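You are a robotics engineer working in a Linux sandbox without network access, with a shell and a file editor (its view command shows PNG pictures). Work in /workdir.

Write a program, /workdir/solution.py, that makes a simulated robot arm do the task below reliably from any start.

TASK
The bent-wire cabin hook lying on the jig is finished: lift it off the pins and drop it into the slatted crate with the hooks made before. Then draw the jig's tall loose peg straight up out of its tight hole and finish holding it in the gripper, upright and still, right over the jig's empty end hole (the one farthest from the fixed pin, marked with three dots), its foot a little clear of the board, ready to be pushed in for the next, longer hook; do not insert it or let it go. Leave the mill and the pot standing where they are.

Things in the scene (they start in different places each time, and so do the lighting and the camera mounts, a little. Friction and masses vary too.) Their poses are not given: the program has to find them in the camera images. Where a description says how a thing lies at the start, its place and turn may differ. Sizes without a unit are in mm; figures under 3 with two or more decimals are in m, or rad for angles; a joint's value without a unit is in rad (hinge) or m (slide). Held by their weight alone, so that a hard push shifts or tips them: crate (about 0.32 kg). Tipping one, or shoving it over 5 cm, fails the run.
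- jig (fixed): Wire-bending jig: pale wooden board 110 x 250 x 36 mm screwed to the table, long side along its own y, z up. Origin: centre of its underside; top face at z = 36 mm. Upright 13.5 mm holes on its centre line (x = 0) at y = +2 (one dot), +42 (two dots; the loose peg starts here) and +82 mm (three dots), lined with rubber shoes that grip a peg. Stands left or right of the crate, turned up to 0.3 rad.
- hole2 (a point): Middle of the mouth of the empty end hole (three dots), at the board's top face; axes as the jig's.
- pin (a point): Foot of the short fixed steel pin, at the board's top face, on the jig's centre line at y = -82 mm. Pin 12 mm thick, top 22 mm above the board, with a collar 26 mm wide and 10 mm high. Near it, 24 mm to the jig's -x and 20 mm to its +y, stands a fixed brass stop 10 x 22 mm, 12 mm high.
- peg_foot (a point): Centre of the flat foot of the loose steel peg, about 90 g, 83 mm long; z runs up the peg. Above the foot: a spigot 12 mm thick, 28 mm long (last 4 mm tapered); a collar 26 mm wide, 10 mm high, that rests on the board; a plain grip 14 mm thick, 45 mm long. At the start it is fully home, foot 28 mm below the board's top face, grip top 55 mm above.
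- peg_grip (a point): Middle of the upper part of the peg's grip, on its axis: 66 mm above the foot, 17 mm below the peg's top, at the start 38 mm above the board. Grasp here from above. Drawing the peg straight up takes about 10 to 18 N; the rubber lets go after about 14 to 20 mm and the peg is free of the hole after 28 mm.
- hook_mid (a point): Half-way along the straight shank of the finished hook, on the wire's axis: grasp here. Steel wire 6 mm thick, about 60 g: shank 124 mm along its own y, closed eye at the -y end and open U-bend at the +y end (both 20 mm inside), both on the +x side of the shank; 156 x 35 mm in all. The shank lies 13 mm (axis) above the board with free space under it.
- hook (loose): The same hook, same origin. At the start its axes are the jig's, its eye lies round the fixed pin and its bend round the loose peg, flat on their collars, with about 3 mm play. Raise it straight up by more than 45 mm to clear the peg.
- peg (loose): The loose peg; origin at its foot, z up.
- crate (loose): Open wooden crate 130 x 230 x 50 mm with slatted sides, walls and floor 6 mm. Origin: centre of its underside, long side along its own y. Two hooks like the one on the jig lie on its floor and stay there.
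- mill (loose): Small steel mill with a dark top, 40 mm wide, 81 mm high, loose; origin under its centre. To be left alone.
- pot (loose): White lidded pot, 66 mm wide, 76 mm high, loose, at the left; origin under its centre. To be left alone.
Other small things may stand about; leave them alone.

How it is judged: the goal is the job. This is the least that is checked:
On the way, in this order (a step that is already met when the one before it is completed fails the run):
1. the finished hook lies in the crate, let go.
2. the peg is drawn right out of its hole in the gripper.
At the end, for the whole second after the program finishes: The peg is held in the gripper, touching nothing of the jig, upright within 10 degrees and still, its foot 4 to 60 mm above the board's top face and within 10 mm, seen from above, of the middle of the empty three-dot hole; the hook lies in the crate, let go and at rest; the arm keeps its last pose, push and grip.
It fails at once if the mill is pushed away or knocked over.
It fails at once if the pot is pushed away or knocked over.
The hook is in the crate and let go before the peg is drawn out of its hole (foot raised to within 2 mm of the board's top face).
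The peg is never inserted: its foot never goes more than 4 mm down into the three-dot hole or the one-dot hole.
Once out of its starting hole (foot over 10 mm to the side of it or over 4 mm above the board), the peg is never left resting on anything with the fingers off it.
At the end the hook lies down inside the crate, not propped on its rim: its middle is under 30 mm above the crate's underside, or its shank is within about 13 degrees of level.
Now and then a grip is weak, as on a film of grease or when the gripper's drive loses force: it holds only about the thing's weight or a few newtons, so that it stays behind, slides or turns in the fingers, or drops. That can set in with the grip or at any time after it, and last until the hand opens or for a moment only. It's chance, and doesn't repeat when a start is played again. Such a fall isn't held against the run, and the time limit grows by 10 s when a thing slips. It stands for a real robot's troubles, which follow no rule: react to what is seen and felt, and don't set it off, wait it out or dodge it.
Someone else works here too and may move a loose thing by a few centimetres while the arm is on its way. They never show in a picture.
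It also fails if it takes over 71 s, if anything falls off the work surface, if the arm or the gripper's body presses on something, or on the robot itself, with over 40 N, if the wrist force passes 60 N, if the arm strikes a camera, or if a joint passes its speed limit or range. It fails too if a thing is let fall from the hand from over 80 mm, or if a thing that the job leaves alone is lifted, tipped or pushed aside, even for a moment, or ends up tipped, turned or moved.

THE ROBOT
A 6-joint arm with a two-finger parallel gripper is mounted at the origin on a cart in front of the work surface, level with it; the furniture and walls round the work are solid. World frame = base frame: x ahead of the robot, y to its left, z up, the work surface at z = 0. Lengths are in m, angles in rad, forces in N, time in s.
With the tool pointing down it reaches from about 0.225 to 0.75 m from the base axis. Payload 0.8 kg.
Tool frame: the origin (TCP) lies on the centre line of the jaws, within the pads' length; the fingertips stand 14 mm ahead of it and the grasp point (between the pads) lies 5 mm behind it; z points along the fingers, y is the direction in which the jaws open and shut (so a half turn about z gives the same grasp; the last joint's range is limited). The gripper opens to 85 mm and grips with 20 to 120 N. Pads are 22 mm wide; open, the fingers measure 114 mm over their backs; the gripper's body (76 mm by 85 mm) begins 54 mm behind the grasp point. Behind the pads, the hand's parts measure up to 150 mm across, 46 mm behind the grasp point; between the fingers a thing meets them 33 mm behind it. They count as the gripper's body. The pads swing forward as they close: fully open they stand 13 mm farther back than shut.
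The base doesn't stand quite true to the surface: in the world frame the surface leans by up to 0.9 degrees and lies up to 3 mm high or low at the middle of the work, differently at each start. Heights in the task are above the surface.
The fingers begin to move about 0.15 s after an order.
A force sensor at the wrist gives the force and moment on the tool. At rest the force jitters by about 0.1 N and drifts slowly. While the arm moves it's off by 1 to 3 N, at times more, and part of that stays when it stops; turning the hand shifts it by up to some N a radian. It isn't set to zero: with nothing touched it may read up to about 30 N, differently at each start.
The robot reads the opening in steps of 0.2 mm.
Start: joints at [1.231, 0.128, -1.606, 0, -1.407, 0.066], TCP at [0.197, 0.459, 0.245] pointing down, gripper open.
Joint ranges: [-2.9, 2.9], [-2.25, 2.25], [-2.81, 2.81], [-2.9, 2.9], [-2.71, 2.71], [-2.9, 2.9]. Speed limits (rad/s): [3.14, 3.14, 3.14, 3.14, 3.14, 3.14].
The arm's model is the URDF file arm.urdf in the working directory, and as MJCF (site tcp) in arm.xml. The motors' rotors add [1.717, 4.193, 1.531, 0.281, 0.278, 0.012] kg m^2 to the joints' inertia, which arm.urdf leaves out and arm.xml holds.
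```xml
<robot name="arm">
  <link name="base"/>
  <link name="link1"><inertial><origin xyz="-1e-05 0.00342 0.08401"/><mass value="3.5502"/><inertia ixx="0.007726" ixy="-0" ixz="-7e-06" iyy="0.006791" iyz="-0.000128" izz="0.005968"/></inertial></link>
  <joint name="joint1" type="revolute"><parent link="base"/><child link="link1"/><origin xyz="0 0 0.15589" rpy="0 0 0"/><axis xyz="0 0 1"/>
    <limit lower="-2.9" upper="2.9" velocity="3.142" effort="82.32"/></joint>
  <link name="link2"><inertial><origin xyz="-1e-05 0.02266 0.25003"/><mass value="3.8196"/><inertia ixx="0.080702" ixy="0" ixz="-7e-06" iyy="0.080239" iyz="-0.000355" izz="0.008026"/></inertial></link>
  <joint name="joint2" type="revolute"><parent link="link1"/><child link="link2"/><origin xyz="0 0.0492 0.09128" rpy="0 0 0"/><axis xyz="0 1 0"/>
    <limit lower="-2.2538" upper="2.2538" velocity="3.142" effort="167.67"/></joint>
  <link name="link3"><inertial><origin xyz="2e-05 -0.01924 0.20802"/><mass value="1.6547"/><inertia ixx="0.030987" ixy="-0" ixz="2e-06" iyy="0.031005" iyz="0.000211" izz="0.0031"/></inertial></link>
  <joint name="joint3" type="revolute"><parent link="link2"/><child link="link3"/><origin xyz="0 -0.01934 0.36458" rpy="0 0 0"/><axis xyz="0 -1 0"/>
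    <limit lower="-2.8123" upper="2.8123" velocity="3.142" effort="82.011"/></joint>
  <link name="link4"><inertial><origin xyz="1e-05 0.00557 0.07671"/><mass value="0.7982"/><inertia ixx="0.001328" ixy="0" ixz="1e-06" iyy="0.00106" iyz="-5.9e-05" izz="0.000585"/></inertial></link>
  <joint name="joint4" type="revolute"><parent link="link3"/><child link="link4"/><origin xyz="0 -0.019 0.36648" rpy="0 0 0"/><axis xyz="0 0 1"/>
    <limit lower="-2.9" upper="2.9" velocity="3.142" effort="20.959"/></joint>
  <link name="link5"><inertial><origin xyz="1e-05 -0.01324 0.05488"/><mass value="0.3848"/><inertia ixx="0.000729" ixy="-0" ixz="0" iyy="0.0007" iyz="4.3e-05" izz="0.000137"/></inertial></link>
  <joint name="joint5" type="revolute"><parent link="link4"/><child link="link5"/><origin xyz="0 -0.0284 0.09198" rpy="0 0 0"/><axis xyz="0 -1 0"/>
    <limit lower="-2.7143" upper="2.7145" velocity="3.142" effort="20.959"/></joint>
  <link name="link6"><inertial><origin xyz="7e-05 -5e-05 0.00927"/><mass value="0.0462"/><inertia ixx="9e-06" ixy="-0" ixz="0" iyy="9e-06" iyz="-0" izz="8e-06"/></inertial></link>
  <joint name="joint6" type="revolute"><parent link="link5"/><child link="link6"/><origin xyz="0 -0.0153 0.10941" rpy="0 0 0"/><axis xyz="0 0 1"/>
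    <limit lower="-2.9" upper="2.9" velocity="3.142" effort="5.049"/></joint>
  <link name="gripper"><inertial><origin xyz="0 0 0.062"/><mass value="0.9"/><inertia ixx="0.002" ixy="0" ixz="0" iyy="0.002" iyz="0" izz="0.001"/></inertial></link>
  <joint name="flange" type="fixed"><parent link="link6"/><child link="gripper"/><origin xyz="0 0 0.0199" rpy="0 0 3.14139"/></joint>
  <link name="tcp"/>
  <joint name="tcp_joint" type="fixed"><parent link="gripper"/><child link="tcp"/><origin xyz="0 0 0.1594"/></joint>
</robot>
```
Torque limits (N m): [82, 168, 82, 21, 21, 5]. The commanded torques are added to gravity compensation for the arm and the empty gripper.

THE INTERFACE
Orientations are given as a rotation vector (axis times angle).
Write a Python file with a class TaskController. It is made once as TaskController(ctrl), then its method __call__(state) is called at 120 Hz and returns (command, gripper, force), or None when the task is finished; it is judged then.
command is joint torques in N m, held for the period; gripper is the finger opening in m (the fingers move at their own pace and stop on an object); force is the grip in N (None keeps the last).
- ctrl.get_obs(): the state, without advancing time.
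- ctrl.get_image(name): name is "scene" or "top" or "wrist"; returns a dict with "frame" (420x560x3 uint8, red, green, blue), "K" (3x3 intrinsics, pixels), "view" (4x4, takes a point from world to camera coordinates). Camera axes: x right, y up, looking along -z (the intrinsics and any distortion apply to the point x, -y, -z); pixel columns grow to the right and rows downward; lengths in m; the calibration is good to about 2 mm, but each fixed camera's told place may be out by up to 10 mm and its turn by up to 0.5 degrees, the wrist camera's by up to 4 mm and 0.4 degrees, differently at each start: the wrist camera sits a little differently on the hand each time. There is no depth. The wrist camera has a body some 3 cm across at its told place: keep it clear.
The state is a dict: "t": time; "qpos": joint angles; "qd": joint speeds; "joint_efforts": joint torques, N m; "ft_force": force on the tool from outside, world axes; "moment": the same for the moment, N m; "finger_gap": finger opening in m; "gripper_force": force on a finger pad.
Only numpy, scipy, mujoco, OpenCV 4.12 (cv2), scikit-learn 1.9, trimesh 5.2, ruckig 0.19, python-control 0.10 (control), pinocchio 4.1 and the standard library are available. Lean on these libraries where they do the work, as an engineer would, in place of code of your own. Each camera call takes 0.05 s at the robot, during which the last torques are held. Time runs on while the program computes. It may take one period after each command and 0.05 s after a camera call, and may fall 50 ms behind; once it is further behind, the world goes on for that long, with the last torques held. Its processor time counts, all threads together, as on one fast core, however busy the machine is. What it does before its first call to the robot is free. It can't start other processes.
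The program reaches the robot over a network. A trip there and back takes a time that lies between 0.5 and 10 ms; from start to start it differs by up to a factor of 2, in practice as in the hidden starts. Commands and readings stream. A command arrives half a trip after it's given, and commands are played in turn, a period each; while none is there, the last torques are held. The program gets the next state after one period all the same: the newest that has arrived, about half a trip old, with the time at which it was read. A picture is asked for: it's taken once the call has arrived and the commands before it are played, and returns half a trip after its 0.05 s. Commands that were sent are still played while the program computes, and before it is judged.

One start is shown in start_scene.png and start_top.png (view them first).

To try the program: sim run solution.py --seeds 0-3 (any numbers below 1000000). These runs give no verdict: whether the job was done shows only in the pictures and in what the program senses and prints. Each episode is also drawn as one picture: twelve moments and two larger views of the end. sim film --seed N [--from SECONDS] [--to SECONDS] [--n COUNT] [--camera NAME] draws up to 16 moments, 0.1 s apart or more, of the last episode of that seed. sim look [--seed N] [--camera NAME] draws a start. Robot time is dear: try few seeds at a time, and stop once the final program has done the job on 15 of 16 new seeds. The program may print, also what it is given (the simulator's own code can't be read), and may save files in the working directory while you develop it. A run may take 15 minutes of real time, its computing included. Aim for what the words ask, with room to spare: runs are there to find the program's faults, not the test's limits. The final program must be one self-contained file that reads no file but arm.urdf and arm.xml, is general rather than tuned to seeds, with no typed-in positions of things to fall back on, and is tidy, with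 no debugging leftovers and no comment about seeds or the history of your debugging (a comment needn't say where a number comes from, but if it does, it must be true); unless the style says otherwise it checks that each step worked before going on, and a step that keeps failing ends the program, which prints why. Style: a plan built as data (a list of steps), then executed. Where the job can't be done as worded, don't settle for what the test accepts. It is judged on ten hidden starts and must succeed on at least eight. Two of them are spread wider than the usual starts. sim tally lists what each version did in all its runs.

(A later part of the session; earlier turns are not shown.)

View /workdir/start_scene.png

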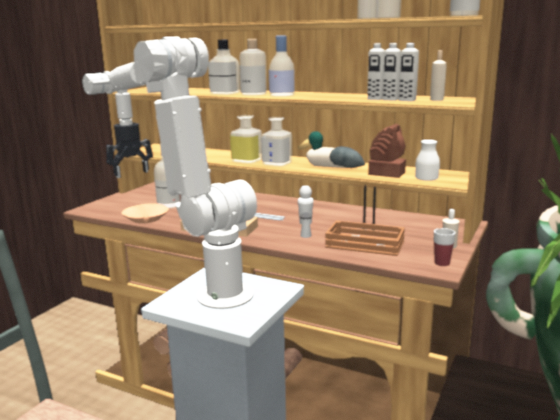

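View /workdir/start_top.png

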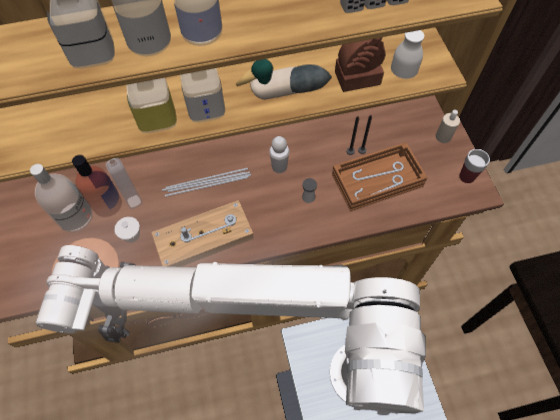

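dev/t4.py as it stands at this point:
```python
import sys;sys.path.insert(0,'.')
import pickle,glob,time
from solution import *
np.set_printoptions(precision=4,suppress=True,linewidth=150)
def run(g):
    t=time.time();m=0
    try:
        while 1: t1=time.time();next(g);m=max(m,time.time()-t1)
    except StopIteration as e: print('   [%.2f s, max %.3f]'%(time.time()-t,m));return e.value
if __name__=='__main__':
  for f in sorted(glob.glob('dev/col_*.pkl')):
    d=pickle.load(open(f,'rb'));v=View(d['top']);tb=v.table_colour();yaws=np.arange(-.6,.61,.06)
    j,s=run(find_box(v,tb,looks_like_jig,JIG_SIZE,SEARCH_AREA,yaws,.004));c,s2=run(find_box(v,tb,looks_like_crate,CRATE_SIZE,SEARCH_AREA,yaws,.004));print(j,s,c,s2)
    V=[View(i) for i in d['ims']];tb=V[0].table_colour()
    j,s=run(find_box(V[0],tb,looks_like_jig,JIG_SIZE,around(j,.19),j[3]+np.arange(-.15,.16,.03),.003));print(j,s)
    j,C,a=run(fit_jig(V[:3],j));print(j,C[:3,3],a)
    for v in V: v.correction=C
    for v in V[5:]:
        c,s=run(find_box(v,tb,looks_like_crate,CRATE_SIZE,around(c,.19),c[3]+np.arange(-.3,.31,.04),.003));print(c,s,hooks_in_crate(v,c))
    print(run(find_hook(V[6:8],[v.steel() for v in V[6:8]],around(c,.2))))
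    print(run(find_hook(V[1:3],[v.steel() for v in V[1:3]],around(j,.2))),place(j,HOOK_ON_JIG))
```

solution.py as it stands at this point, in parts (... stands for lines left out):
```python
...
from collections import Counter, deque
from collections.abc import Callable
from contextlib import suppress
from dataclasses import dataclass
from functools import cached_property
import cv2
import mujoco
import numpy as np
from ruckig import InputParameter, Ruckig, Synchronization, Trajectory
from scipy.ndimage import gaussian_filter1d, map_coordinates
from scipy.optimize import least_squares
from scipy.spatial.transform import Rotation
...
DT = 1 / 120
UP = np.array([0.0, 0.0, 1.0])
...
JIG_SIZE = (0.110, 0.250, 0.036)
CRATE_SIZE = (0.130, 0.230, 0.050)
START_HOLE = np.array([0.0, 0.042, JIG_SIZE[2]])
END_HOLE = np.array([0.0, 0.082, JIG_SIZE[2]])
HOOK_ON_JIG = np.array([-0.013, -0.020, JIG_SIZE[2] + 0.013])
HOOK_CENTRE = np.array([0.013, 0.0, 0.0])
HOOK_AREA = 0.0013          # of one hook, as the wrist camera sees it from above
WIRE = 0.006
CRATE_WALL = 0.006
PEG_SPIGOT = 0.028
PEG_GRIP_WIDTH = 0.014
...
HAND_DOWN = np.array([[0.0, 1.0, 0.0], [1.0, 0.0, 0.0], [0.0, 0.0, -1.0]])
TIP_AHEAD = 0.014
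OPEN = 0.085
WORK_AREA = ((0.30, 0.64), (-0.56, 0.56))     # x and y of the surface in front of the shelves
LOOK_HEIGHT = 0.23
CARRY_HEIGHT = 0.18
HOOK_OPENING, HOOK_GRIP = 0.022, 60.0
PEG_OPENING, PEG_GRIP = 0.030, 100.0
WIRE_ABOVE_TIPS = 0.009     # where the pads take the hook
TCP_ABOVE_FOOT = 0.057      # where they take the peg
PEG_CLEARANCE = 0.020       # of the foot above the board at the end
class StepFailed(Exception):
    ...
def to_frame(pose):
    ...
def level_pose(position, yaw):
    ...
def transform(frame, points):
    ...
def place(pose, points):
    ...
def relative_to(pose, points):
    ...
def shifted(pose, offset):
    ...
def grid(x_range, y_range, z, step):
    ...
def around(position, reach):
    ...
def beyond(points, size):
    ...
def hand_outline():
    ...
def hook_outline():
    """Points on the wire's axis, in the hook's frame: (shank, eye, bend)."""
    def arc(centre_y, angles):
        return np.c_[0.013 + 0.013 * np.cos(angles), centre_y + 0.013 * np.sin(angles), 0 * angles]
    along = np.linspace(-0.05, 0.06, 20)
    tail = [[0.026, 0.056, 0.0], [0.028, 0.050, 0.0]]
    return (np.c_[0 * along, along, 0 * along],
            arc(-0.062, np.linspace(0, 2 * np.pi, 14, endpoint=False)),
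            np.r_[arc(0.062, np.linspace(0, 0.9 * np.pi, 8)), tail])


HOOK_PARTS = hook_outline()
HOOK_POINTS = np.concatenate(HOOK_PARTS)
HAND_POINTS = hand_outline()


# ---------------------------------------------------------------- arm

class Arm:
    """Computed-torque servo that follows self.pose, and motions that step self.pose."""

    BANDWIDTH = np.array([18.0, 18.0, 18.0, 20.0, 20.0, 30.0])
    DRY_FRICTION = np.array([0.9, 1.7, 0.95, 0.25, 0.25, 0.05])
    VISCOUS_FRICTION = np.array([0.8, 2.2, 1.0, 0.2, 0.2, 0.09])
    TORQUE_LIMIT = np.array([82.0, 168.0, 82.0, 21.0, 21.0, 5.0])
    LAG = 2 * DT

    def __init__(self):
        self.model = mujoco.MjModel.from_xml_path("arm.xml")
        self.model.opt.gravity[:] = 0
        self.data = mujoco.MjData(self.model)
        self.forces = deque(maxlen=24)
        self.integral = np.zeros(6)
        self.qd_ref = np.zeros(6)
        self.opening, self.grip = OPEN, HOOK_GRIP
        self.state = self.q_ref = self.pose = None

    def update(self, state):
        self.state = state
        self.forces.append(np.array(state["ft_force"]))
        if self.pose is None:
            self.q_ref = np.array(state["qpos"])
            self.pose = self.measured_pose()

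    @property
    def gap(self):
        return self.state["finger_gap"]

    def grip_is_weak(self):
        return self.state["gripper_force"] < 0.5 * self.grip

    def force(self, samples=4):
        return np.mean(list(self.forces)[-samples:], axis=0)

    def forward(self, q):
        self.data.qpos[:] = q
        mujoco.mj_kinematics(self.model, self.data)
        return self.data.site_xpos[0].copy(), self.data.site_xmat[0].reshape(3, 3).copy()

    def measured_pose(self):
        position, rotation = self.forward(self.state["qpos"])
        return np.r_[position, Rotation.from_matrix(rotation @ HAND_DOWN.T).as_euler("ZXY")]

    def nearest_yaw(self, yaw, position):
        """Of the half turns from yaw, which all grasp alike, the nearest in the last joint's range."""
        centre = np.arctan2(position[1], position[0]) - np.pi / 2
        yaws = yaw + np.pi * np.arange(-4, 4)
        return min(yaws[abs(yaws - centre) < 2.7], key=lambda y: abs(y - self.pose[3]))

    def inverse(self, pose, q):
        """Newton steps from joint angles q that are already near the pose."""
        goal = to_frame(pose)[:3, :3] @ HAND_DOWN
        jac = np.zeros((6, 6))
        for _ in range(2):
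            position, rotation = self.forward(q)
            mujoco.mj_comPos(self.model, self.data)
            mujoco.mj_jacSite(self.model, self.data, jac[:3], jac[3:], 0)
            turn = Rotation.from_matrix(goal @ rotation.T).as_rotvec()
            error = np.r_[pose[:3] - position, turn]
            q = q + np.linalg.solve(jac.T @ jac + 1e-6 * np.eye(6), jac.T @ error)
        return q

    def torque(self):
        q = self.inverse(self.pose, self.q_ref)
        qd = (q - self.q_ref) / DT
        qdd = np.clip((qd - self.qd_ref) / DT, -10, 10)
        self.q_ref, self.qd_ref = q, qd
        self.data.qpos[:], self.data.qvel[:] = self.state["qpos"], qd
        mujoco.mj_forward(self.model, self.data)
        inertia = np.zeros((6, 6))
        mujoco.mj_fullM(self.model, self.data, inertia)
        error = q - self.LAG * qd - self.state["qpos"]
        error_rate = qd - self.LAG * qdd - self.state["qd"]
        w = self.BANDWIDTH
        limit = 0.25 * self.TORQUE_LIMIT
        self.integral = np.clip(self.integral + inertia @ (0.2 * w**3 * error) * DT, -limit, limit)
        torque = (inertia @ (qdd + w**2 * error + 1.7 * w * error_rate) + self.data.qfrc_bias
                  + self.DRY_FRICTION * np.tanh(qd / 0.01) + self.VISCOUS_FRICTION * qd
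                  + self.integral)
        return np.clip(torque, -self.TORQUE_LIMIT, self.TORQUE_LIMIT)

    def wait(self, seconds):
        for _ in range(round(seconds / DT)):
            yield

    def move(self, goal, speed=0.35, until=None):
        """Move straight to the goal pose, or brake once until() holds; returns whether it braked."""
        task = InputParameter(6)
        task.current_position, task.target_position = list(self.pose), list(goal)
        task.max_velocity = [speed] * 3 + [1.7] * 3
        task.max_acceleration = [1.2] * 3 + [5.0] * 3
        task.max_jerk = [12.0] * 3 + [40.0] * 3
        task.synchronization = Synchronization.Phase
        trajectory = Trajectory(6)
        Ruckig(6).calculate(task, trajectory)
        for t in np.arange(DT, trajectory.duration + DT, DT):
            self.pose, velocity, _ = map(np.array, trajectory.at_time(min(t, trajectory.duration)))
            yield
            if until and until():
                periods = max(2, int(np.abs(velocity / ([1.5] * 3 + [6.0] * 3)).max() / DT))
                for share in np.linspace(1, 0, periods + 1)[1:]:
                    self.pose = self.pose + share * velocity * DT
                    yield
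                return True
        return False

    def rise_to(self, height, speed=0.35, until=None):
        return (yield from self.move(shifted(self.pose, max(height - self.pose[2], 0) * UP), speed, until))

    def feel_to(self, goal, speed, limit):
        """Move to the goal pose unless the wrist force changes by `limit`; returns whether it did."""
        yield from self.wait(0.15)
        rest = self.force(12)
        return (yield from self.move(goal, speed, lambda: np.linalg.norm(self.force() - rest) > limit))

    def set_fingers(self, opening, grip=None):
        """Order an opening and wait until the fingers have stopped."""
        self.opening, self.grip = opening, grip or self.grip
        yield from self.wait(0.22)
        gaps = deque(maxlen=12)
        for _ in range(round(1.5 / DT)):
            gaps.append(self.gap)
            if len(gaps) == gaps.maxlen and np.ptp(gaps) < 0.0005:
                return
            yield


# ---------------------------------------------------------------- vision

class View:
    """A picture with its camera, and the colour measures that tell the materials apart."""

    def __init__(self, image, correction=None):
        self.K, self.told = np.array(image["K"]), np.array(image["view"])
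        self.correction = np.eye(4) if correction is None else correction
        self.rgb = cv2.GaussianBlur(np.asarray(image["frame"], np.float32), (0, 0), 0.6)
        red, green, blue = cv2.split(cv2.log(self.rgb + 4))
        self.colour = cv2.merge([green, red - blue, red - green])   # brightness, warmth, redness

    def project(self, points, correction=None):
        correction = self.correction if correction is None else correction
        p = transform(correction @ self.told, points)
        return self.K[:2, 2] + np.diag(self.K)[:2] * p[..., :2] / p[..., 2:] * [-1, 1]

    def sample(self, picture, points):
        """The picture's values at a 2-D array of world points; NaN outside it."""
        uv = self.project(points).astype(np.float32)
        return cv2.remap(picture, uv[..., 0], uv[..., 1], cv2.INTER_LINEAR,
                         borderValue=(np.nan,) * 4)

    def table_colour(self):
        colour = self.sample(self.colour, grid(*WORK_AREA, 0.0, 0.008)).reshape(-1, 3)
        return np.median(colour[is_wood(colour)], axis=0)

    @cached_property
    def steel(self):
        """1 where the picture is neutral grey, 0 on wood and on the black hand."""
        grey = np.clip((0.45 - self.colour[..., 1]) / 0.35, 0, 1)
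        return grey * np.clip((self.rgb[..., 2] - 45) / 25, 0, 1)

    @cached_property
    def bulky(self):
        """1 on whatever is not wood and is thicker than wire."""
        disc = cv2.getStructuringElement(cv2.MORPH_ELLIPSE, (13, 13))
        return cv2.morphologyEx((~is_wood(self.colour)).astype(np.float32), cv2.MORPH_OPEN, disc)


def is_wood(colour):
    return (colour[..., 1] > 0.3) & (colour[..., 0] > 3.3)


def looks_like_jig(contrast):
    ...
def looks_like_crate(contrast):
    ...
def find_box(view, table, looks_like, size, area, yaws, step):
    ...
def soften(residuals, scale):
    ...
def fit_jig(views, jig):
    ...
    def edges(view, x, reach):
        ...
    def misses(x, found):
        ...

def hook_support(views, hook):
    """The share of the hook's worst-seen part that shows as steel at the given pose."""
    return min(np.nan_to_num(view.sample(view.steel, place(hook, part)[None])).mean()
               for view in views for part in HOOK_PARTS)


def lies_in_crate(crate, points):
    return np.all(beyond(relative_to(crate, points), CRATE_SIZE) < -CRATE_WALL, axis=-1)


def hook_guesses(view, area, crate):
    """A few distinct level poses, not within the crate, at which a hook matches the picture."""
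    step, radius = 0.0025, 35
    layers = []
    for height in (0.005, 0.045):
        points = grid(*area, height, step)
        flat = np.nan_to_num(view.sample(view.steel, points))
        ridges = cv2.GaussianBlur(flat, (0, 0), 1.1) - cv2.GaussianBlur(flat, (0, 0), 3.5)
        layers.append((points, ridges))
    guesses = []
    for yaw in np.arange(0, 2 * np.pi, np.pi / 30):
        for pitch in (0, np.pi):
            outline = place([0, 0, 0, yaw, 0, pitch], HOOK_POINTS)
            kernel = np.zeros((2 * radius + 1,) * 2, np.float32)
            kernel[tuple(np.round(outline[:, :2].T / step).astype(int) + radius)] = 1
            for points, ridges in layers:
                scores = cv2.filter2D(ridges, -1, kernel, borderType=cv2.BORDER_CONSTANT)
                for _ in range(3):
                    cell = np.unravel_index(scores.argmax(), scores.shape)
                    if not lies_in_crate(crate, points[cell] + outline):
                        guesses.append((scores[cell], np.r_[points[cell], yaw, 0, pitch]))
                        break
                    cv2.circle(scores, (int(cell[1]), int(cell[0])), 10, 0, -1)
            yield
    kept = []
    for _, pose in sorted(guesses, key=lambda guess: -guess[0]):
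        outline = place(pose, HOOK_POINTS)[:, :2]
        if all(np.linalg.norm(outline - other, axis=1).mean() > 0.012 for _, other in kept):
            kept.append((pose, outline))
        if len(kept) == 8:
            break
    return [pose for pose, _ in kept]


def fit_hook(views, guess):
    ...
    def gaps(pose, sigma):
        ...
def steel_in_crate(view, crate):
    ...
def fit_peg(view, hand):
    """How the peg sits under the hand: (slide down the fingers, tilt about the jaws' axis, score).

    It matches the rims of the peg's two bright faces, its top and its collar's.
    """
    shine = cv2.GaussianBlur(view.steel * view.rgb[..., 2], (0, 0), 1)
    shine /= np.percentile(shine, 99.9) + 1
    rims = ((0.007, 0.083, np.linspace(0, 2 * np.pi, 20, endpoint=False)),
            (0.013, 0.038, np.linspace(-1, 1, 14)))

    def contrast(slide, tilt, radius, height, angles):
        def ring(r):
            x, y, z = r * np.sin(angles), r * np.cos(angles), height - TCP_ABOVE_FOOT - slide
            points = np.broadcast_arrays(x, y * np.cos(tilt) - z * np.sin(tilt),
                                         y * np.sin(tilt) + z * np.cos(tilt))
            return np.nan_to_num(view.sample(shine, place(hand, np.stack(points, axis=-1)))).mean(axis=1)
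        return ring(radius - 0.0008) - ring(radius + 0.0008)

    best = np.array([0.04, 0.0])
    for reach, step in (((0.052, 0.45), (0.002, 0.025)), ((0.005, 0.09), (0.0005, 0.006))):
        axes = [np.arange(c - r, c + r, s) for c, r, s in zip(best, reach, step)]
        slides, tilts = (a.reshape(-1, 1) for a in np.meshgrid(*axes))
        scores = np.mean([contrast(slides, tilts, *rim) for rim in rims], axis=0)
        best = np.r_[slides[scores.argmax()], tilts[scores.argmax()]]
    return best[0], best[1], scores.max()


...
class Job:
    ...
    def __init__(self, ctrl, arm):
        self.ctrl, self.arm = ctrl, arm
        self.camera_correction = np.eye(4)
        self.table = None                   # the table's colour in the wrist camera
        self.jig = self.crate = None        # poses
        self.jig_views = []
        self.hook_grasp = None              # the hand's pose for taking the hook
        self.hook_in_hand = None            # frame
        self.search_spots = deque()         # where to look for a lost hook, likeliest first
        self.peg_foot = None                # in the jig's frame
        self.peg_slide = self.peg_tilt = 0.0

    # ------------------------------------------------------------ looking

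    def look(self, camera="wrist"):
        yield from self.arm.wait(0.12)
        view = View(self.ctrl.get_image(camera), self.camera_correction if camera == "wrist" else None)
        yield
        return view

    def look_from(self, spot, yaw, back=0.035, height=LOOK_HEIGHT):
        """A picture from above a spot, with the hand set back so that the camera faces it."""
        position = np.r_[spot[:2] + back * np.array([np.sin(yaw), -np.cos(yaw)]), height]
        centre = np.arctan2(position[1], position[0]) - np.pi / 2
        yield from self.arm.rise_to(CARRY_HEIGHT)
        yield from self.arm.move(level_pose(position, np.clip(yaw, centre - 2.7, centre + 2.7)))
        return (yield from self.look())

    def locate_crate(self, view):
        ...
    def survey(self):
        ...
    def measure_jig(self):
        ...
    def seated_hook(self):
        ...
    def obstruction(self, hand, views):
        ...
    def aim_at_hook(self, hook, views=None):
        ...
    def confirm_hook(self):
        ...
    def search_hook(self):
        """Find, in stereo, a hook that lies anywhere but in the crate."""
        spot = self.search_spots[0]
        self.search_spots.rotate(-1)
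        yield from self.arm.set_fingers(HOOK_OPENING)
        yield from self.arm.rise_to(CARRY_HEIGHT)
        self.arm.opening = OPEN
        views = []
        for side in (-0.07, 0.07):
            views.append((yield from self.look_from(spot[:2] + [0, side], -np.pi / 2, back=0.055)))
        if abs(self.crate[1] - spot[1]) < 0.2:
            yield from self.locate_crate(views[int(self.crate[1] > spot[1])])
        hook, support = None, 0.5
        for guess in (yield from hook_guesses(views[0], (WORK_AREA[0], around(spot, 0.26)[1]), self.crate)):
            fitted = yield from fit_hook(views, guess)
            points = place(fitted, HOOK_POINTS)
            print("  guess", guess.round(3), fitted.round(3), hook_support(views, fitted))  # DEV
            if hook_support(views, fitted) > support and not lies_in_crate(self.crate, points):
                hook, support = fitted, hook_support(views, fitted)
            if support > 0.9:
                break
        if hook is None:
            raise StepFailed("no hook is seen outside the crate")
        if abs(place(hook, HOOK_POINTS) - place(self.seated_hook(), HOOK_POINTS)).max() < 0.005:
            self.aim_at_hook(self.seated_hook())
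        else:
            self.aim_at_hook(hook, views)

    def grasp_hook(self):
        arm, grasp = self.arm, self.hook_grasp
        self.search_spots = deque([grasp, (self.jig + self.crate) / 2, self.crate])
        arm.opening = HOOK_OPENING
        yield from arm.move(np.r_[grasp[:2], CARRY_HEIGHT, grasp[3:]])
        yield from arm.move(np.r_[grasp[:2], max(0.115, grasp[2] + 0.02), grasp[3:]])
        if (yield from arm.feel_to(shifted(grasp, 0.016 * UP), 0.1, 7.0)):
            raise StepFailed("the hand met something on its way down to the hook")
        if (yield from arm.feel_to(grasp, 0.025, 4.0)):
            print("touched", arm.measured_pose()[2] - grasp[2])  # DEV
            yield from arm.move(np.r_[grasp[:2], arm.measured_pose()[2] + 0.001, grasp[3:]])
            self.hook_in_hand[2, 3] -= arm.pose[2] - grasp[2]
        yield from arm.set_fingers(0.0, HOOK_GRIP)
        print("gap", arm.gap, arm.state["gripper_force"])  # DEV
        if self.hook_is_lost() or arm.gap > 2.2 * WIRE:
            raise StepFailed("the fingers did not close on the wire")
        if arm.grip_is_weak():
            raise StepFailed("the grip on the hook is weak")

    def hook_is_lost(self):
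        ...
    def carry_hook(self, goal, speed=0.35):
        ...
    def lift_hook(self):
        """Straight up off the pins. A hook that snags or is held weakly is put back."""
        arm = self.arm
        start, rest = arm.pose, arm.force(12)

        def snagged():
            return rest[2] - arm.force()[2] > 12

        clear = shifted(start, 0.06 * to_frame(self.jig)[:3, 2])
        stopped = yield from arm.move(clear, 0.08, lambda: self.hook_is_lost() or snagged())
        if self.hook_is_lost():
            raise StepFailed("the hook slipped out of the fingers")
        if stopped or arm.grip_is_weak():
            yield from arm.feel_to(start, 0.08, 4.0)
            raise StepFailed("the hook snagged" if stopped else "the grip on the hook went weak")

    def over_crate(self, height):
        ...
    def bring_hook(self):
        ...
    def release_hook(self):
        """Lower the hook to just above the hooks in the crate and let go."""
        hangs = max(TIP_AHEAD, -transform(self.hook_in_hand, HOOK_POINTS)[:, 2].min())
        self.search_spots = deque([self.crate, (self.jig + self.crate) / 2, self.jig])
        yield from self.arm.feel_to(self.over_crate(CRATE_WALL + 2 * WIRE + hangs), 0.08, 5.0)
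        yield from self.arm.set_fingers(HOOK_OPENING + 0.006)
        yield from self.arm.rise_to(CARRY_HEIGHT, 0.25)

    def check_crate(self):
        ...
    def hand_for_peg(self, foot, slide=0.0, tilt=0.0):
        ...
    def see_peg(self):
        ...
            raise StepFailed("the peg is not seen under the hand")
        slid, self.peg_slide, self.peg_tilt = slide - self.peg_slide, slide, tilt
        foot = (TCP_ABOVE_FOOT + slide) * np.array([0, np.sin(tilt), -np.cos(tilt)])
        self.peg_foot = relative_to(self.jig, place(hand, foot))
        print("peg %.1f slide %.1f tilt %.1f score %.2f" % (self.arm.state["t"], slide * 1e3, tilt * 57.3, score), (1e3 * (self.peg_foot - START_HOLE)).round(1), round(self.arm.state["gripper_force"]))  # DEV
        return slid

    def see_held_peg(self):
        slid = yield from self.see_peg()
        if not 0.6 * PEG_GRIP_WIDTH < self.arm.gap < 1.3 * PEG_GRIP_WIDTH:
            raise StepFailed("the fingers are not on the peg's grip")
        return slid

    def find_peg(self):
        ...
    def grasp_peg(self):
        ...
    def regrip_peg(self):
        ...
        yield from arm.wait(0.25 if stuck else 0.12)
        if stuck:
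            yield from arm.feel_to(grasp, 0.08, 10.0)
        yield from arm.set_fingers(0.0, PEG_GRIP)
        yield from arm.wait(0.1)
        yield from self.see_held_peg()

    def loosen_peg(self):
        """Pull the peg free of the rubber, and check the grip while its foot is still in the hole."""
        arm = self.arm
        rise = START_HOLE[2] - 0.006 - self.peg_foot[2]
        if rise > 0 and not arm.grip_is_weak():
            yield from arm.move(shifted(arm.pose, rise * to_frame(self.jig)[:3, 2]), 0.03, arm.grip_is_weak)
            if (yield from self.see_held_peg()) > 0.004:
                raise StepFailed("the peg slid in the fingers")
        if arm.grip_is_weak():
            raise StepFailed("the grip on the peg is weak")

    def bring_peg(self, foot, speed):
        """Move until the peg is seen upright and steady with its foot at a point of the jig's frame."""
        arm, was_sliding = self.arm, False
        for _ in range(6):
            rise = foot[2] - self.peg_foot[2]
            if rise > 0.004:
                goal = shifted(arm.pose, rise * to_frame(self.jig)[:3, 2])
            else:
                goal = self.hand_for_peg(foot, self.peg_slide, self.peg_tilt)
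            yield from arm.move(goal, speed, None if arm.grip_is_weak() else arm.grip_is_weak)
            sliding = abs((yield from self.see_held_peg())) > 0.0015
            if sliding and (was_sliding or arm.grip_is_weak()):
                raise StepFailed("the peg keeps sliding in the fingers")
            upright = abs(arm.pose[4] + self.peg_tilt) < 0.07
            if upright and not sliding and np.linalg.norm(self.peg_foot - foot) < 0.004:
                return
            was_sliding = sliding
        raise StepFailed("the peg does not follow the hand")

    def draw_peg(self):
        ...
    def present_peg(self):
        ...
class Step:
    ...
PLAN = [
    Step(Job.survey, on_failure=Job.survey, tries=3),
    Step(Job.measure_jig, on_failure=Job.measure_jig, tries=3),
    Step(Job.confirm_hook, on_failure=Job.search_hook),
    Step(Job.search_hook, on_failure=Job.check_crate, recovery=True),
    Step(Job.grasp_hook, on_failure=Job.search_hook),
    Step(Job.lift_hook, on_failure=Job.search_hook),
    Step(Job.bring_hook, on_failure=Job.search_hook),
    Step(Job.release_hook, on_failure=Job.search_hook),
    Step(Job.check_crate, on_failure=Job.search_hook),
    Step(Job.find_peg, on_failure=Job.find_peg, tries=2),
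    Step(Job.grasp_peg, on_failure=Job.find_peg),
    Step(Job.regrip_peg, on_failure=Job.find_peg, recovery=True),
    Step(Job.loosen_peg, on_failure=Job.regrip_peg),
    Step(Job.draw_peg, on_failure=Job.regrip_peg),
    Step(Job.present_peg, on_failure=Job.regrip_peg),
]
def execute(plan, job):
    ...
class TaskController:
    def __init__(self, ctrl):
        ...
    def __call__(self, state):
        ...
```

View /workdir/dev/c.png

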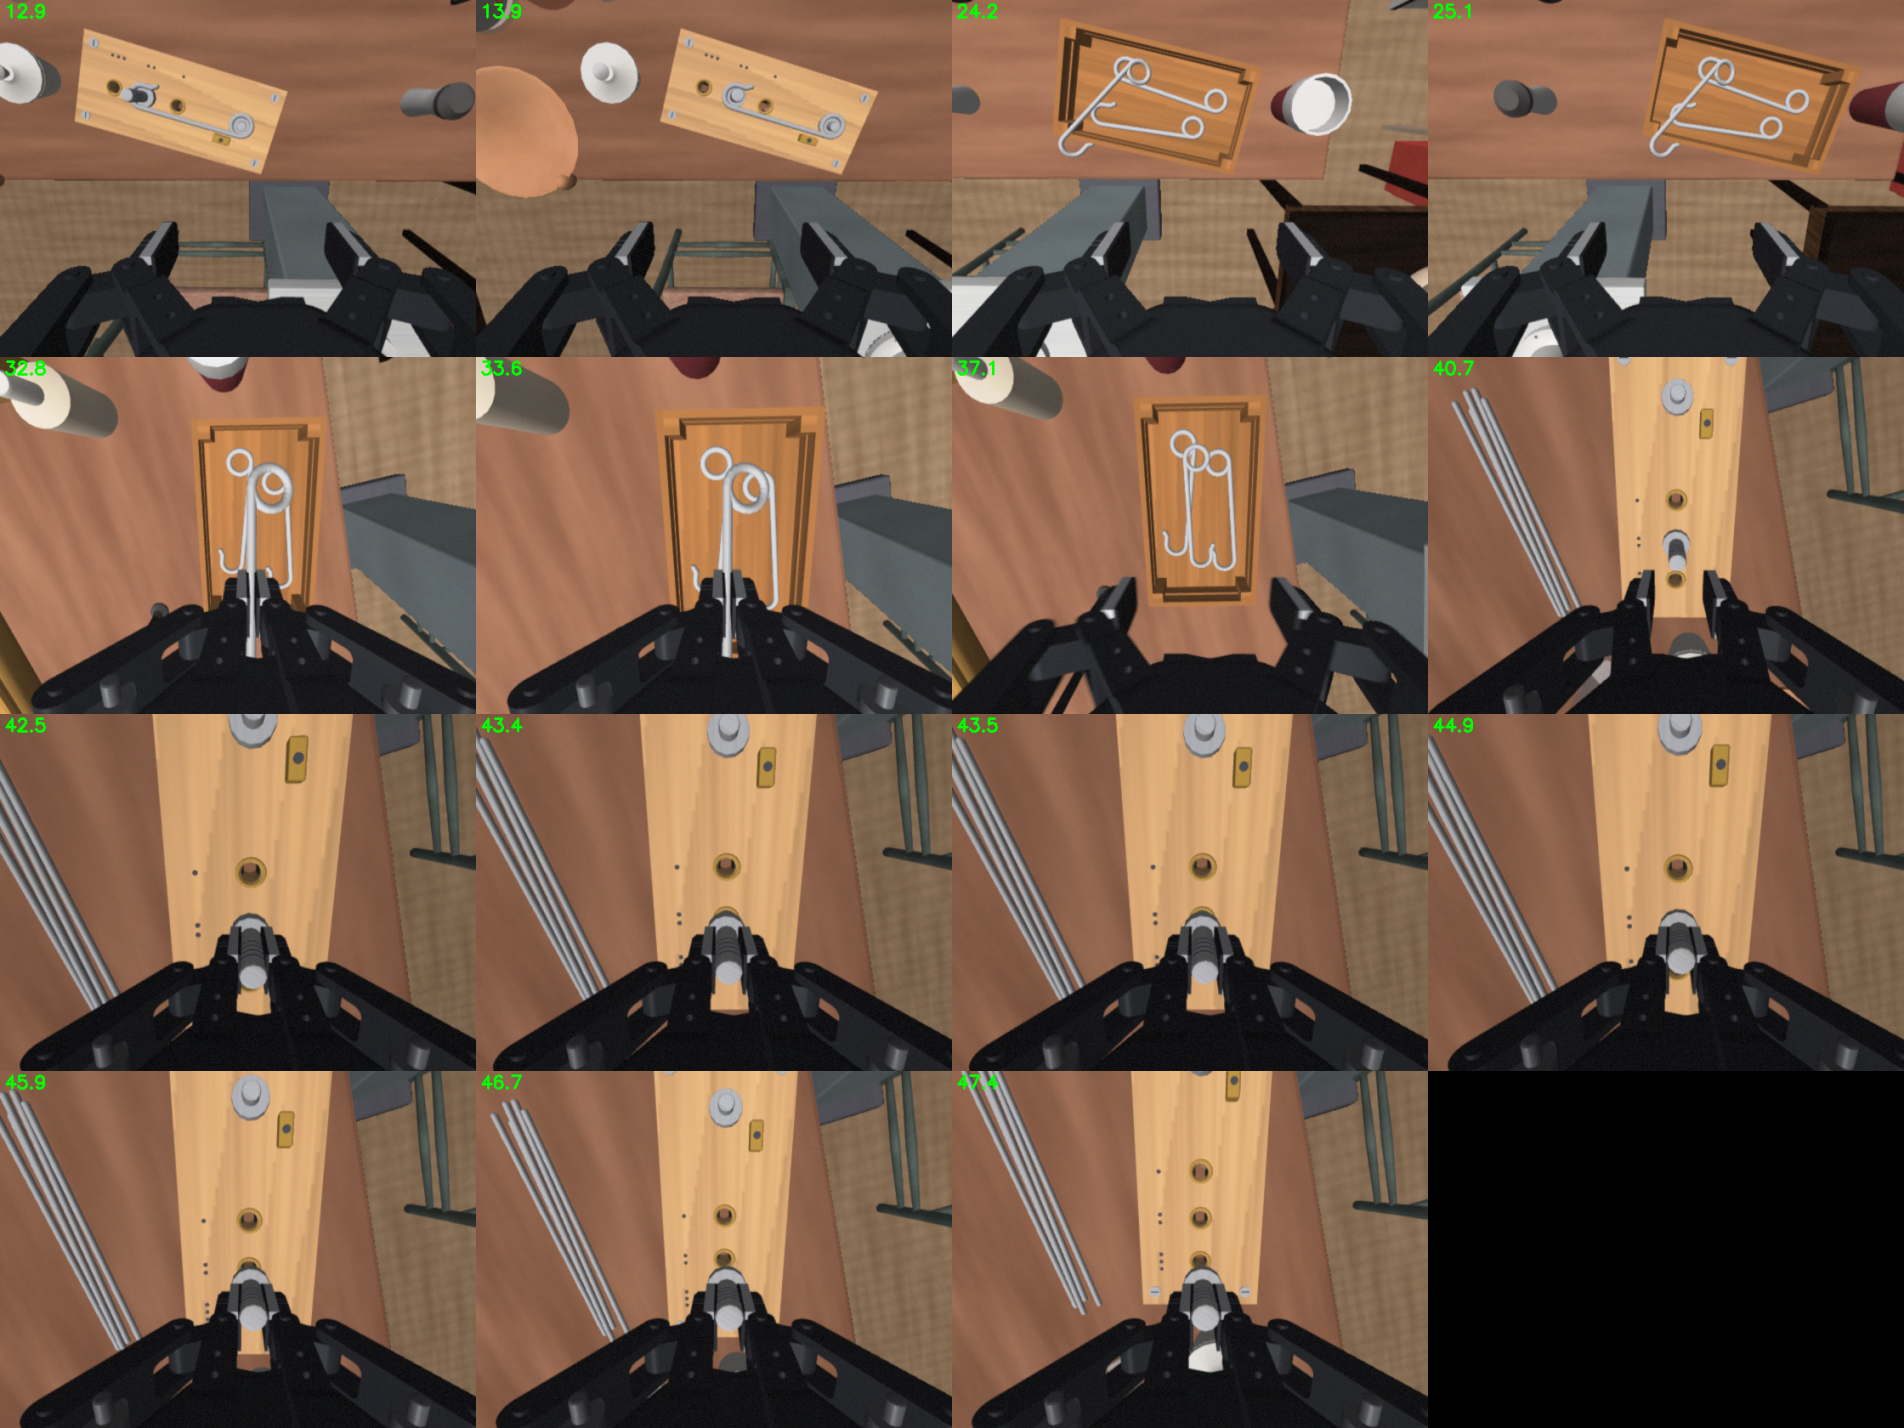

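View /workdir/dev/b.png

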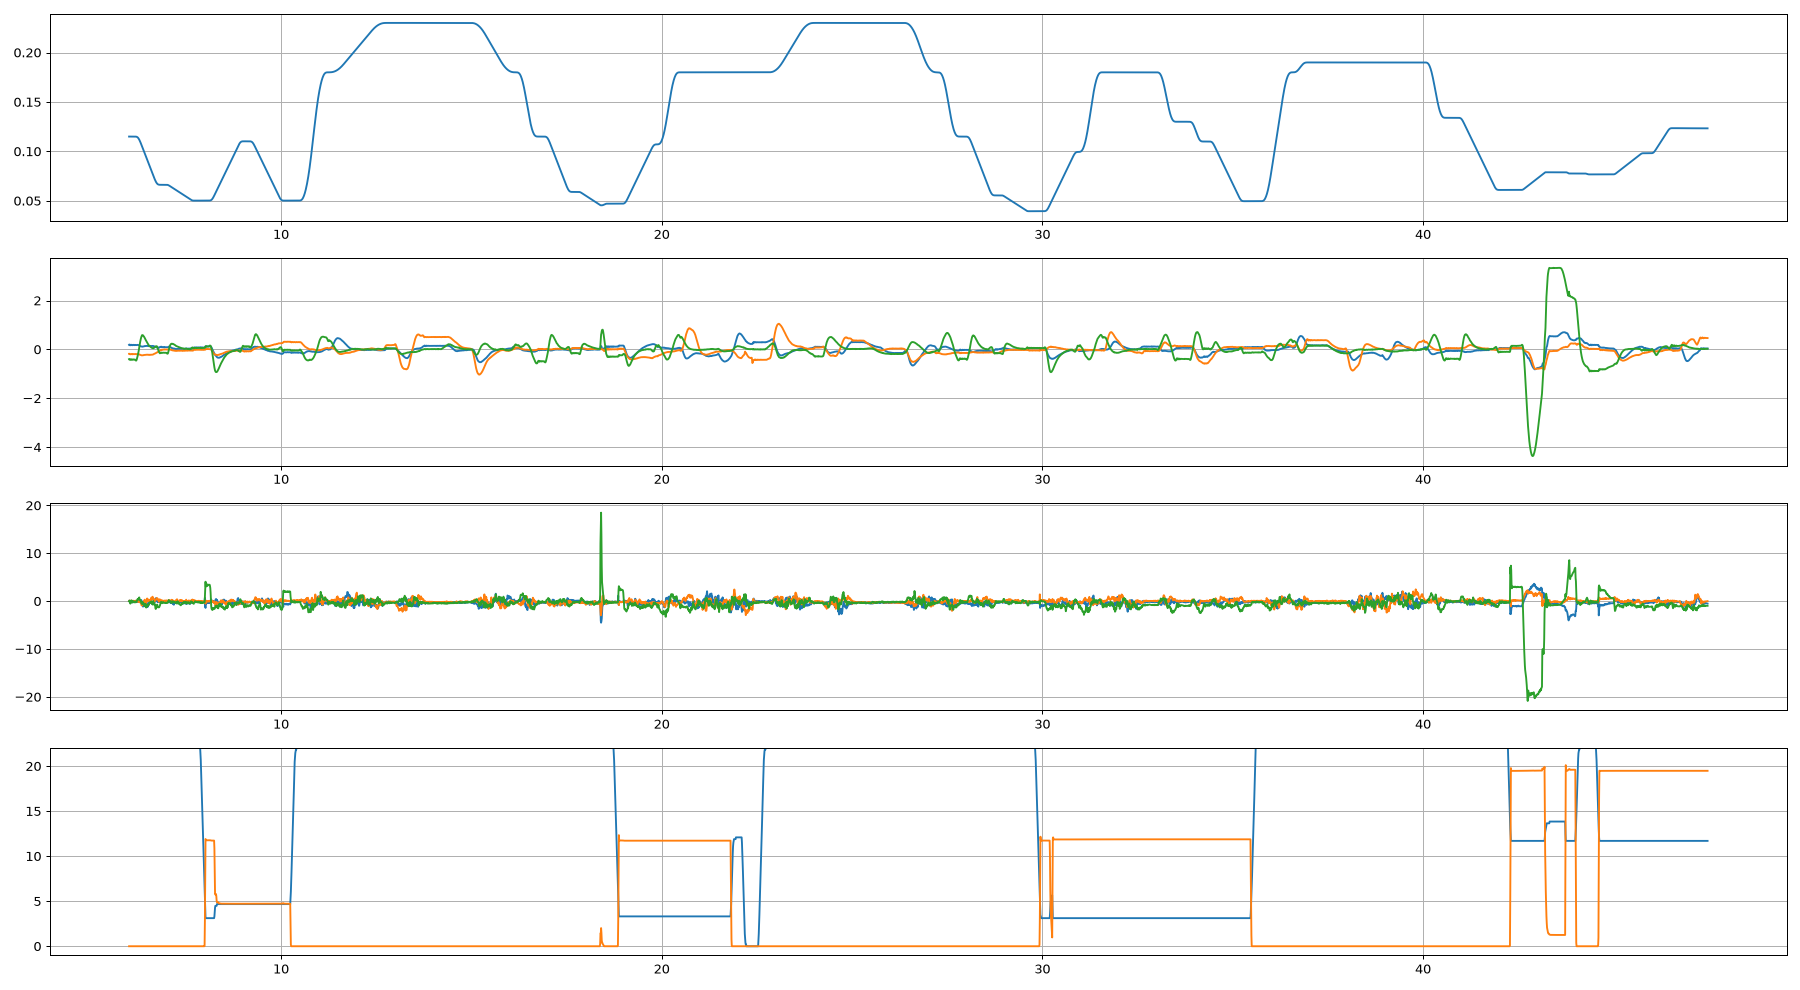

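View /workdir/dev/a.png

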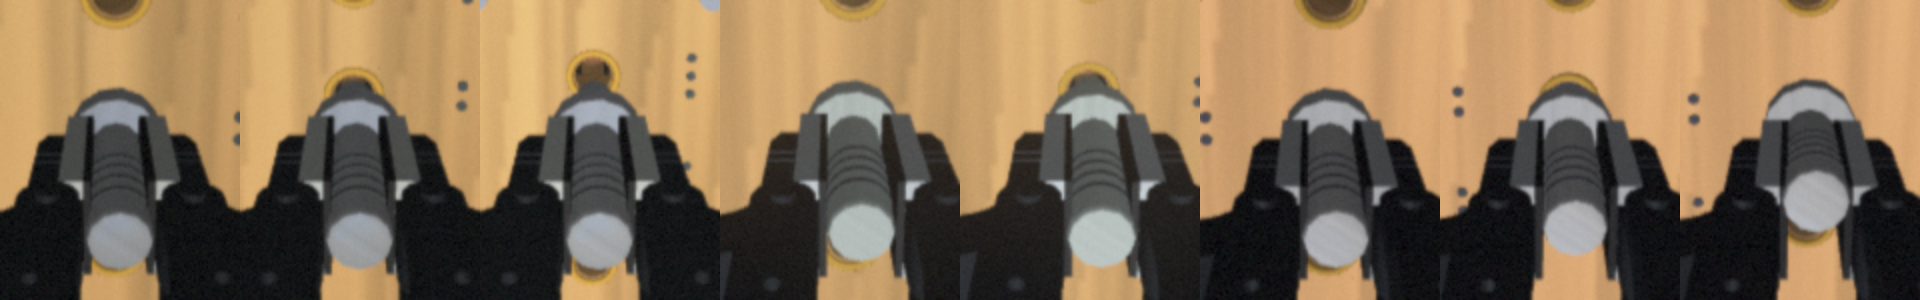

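```bash
cd /workdir; cat > dev/ed.py <<'E'
s=open('solution.py').read()
def rep(a,b,n=1):
    global s
    assert s.count(a)==n,(a,s.count(a)); s=s.replace(a,b)
def between(a,b,new):
    global s
    i=s.index(a); j=s.index(b,i); s=s[:i]+new+s[j:]
def save(): open('solution.py','w').write(s)
E
cat > dev/e2.py <<'E'
exec(open('dev/ed.py').read())
between("    shine = cv2.Gauss","    rims = (",'''    shine = view.steel * view.rgb[..., 2]
    axis = place(hand, np.linspace(-0.11, 0.026, 70)[None, :, None] * UP)
    brightest = np.nanmax(view.sample(cv2.GaussianBlur(shine, (0, 0), 2), axis))
    shine = cv2.GaussianBlur(np.clip(shine / (brightest + 1), 0, 1) ** 3, (0, 0), 1)
''')
between("        views = []\n        for side","    def grasp_hook",'''        views = []
        for side in (-1, 1):
            viewpoint = spot[:2] + side * np.array([0.025, 0.065])
            views.append((yield from self.look_from(viewpoint, -np.pi / 2, back=0.055)))
        seated = self.seated_hook()
        hook = yield from fit_hook(views, seated)
        print("  seated", seated.round(3), hook.round(3), hook_support(views, hook))  # DEV
        if hook_support(views, hook) > 0.8 and abs(place(hook, HOOK_PARTS[0]) - place(seated, HOOK_PARTS[0])).max() < 0.005:
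            self.aim_at_hook(seated)
            return
        if abs(self.crate[1] - spot[1]) < 0.2:
            yield from self.locate_crate(views[int(self.crate[1] > spot[1])])
        hooks = []
        for guess in (yield from hook_guesses(views[0], (WORK_AREA[0], around(spot, 0.26)[1]), self.crate)):
            hook = yield from fit_hook(views, guess)
            print("  guess", guess.round(3), hook.round(3), hook_support(views, hook), hook_sharpness(views, hook))  # DEV
            if hook_support(views, hook) > 0.55 and not lies_in_crate(self.crate, place(hook, HOOK_POINTS)):
                hooks.append(hook)
        if not hooks:
            raise StepFailed("no hook is seen outside the crate")
        self.aim_at_hook(max(hooks, key=lambda hook: hook_sharpness(views, hook)), views)

''')
rep('''def lies_in_crate''','''def hook_sharpness(views, hook):
    """How well the wire's axis, at the given pose, follows thin lines of steel."""
    return np.mean([np.nan_to_num(view.sample(view.ridges, place(hook, HOOK_POINTS)[None])) for view in views])


def lies_in_crate''')
rep('''    @cached_property
    def bulky''','''    @cached_property
    def ridges(self):
        """High along the middle of steel that is as thin as wire."""
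        return cv2.GaussianBlur(self.steel, (0, 0), 1.5) - 0.7 * cv2.GaussianBlur(self.steel, (0, 0), 7)

    @cached_property
    def bulky''')
rep('''        flat = np.nan_to_num(view.sample(view.steel, points))
        ridges = cv2.GaussianBlur(flat, (0, 0), 1.1) - cv2.GaussianBlur(flat, (0, 0), 3.5)
        layers.append((points, ridges))
''','''        layers.append((points, cv2.GaussianBlur(np.nan_to_num(view.sample(view.ridges, points)), (0, 0), 0.8)))
''')
rep("if len(kept) == 8","if len(kept) == 6")
rep("shifted(grasp, 0.016 * UP), 0.1, 7.0","shifted(grasp, 0.018 * UP), 0.07, 7.0")
rep("np.r_[grasp[:2], max(0.115, grasp[2] + 0.02), grasp[3:]]","np.r_[grasp[:2], max(0.11, grasp[2] + 0.03), grasp[3:]]")
rep("+ hangs), 0.08, 5.0","+ hangs), 0.055, 5.0")
rep("arm.feel_to(start, 0.08, 4.0)","arm.feel_to(start, 0.055, 4.0)")
between("    def see_held_peg","    def loosen_peg",'''    def peg_is_held(self):
        return self.arm.opening == 0 and 0.6 * PEG_GRIP_WIDTH < self.arm.gap < 1.3 * PEG_GRIP_WIDTH

    def see_held_peg(self):
        slid = yield from self.see_peg()
        if not self.peg_is_held():
            raise StepFailed("the fingers are not on the peg's grip")
        return slid

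    def find_peg(self):
        """The peg starts in its hole; one that has slipped may stand in the end hole."""
        arm = self.arm
        if self.peg_is_held() and self.peg_foot[2] > START_HOLE[2]:
            raise StepFailed("the peg is in the fingers, but in no pose that can be measured")
        yield from arm.set_fingers(PEG_OPENING)
        for hole in (START_HOLE, END_HOLE):
            above = self.hand_for_peg(hole + 0.045 * UP)
            yield from arm.rise_to(above[2])
            yield from arm.move(np.r_[above[:2], arm.pose[2], above[3:]])
            yield from arm.move(above)
            with suppress(StepFailed):
                yield from self.see_peg()
                if np.linalg.norm((self.peg_foot - hole)[:2]) < 0.006 and self.peg_foot[2] < hole[2] + 0.003:
                    self.peg_foot = np.r_[hole[:2], max(self.peg_foot[2], hole[2] - PEG_SPIGOT)]
                    return
        raise StepFailed("the peg is not standing in the jig")

    def grasp_peg(self):
        if (yield from self.arm.feel_to(self.hand_for_peg(self.peg_foot), 0.07, 7.0)):
            raise StepFailed("the hand met something on its way down to the peg")
        yield from self.arm.set_fingers(0.0, PEG_GRIP)
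        yield from self.see_held_peg()

    def regrip_peg(self):
        """Stand the peg up where it has come down, or else in its own hole, and take a fresh grip."""
        arm = self.arm
        was_weak = arm.grip_is_weak()
        yield from self.see_held_peg()
        if was_weak and not arm.grip_is_weak():
            return
        foot = self.peg_foot
        if foot[2] > START_HOLE[2] + 0.003:
            foot = np.r_[START_HOLE[:2], foot[2]]
            yield from arm.feel_to(self.hand_for_peg(foot, self.peg_slide, self.peg_tilt), 0.1, 6.0)
        if np.linalg.norm((foot - START_HOLE)[:2]) < 0.005 and self.peg_foot[2] != START_HOLE[2]:
            foot = START_HOLE - PEG_SPIGOT * UP
        stuck = yield from arm.feel_to(self.hand_for_peg(foot), 0.04, 6.0)
        if stuck:
            yield from self.see_held_peg()
        arm.opening = 0.022
        yield from arm.wait(0.12)
        if stuck:
            yield from arm.feel_to(self.hand_for_peg(self.peg_foot), 0.06, 10.0)
        yield from arm.set_fingers(0.0, PEG_GRIP)
        yield from self.see_held_peg()

''')
rep('''        if np.linalg.norm((foot - START_HOLE)[:2]) < 0.005 and self.peg_foot[2] != START_HOLE[2]:
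            foot = START_HOLE - PEG_SPIGOT * UP
''','''            foot = START_HOLE - PEG_SPIGOT * UP
        elif np.linalg.norm((foot - START_HOLE)[:2]) < 0.005 and foot[2] < START_HOLE[2] - 0.002:
            foot = START_HOLE - PEG_SPIGOT * UP
''')
rep('''                goal = shifted(arm.pose, rise * to_frame(self.jig)[:3, 2])
            else''','''                trial = min(rise, 0.007) if was_sliding else rise
                goal = shifted(arm.pose, trial * to_frame(self.jig)[:3, 2])
            else''')
rep("for _ in range(6):","for _ in range(8):")
rep('''        if self.state["gripper_force"]''','',0)
rep('< 0.5 * self.grip','< 0.6 * self.grip')
save()
E
python dev/e2.py; cat > dev/t8.py <<'E'
import sys;sys.path[:0]=['.','dev']
from t4 import *
np.set_printoptions(precision=2,linewidth=200)
arm=Arm()
for f in sorted(glob.glob('dev/rec/*')):
  d=pickle.load(open(f,'rb'));o=[]
  if len(d['ims'])<9: continue
  for im in d['ims'][-5:]:
    arm.state=dict(qpos=im['q']);o.append(np.array(fit_peg(View(im,d['corr']),arm.measured_pose()))*[1e3,57.3,1])
  im=d['ims'][3];arm.state=dict(qpos=im['q'])
  print(f[8:13],*o,'none',fit_peg(View(im,d['corr']),arm.measured_pose())[2])
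d=pickle.load(open(glob.glob('dev/rec/29979*')[0],'rb'))
np.set_printoptions(precision=3)
for k in(4,6):
  V=[View(i,d['corr']) for i in d['ims'][k:k+2]]
  for g in run(hook_guesses(V[0],(WORK_AREA[0],(0,.5) if k==4 else (-.5,0)),d['crate'])):
    h=run(fit_hook(V,g));print(g,h,hook_support(V,h),hook_sharpness(V,h))
E
python dev/t8.py | grep -v '^   \[0'
```

```text
13657 [ 5.   -2.52  0.5 ] [ 5.   -2.46  0.46] [ 5.   -2.46  0.46] [ 5.   -2.46  0.46] [ 5.   -2.46  0.45] none 0.24579178
20979 [78.   -1.09  0.48] [ 1.5  -1.09  0.47] [ 1.5  -1.09  0.48] [ 1.5  -1.09  0.48] [ 1.5  -1.09  0.47] none 0.2059302
25017 [78.   -1.09  0.49] [ 1.5  -1.78  0.48] [ 1.5  -1.78  0.49] [ 1.5  -1.78  0.48] [ 1.   -1.09  0.48] none 0.22620985
29729 [77.5  -1.43  0.43] [ 0.5  -2.52  0.36] [ 0.5  -2.52  0.36] [ 0.5  -2.52  0.36] [ 0.5  -2.52  0.36] none 0.2439912
29979 [ 5.   -2.18  0.46] [14.5  -3.55  0.6 ] [14.5  -3.21  0.61] [14.5  -3.21  0.6 ] [14.5  -3.21  0.6 ] none 0.22927314
35766 [78.5  -1.09  0.47] [ 1.   -2.12  0.46] [ 1.   -1.78  0.46] [ 1.   -2.12  0.46] [ 1.   -2.12  0.46] none 0.23095192
42223 [ 0.5  -2.12  0.43] [-1.   -0.74  0.43] [ 0.5  -2.46  0.43] [ 0.5  -2.52  0.43] [-0.   -2.12  0.43] none 0.23220019
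46267 [ 4.5  -2.46  0.45] [ 5.   -2.46  0.41] [ 5.   -2.46  0.41] [ 5.   -2.46  0.41] [13.   -0.34  0.41] none 0.2352501
52668 [77.5  -1.09  0.47] [ 0.5  -2.18  0.47] [ 0.5  -2.52  0.47] [ 0.5  -2.52  0.47] [ 0.5  -2.12  0.47] none 0.2081485
53156 [76.5  -1.09  0.49] [ 0.5  -1.78  0.48] [ 0.5  -1.78  0.49] [ 0.5  -1.78  0.48] [ 0.5  -1.78  0.48] none 0.22328342
78199 [-0.   -2.52  0.46] [-2.   -2.52  0.44] [-2.   -2.52  0.45] [-2.   -2.52  0.45] [-2.   -2.52  0.44] none 0.21943955
95343 [78.   -1.09  0.47] [ 1.   -1.09  0.43] [ 1.   -1.09  0.43] [ 1.   -1.09  0.43] [ 1.   -1.09  0.43] none 0.21802911
96550 [78.5  -1.43  0.48] [ 0.5  -2.52  0.44] [ 0.5  -2.52  0.44] [ 0.5  -2.52  0.44] [ 0.5  -2.52  0.44] none 0.2383394
98383 [77.5  -1.09  0.5 ] [ 1.   -1.78  0.48] [ 1.   -1.78  0.48] [ 1.   -1.78  0.48] [ 1.   -1.78  0.48] none 0.23413107
   [1.37 s, max 0.037]
[0.435 0.29  0.005 2.827 0.    3.142] [ 0.434  0.272  0.04   2.847 -0.009  3.843] 0.9755573 0.5648676
[0.43  0.273 0.005 5.969 0.    0.   ] [0.433 0.269 0.046 5.993 0.124 0.134] 1.0 0.5934795
[0.435 0.273 0.045 2.827 0.    3.142] [ 0.434  0.272  0.036  2.847 -0.014  3.87 ] 0.9730358 0.559324
[0.368 0.188 0.005 2.094 0.    3.142] [ 0.366  0.191  0.033  1.763 -0.132  1.74 ] 0.5728719 0.3278488
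[0.368 0.182 0.005 5.341 0.    0.   ] [0.366 0.193 0.038 4.835 0.028 1.531] 0.5307222 0.3280347
[0.343 0.155 0.005 0.    0.    3.142] [ 0.252  0.11  -0.142 -0.44   0.01   3.142] 1.0 0.32985288
   [1.26 s, max 0.040]
[ 0.453 -0.225  0.045  0.733  0.     3.142] [ 0.456 -0.224  0.036  0.833  0.28   2.771] 1.0 0.649314
[ 0.453 -0.225  0.045  3.875  0.     0.   ] [ 0.456 -0.224  0.034  3.979 -0.289  0.187] 0.71420306 0.5785828
[ 0.46  -0.215  0.005  3.875  0.     0.   ] [ 0.456 -0.223  0.033  3.978 -0.332  0.006] 0.70930916 0.5682769
[ 0.455 -0.332  0.045  2.827  0.     3.142] [ 0.46  -0.315  0.016  2.847 -0.343  3.62 ] 0.77505314 0.54569316
[ 0.333 -0.22   0.045  3.456  0.     0.   ] [ 0.196 -0.116 -0.275  4.146 -0.     0.   ] 1.0 0.33971855
[ 0.338 -0.215  0.005  0.105  0.     3.142] [ 0.204 -0.144 -0.168  0.253 -0.685  4.679] 0.8596676 0.32801408
```

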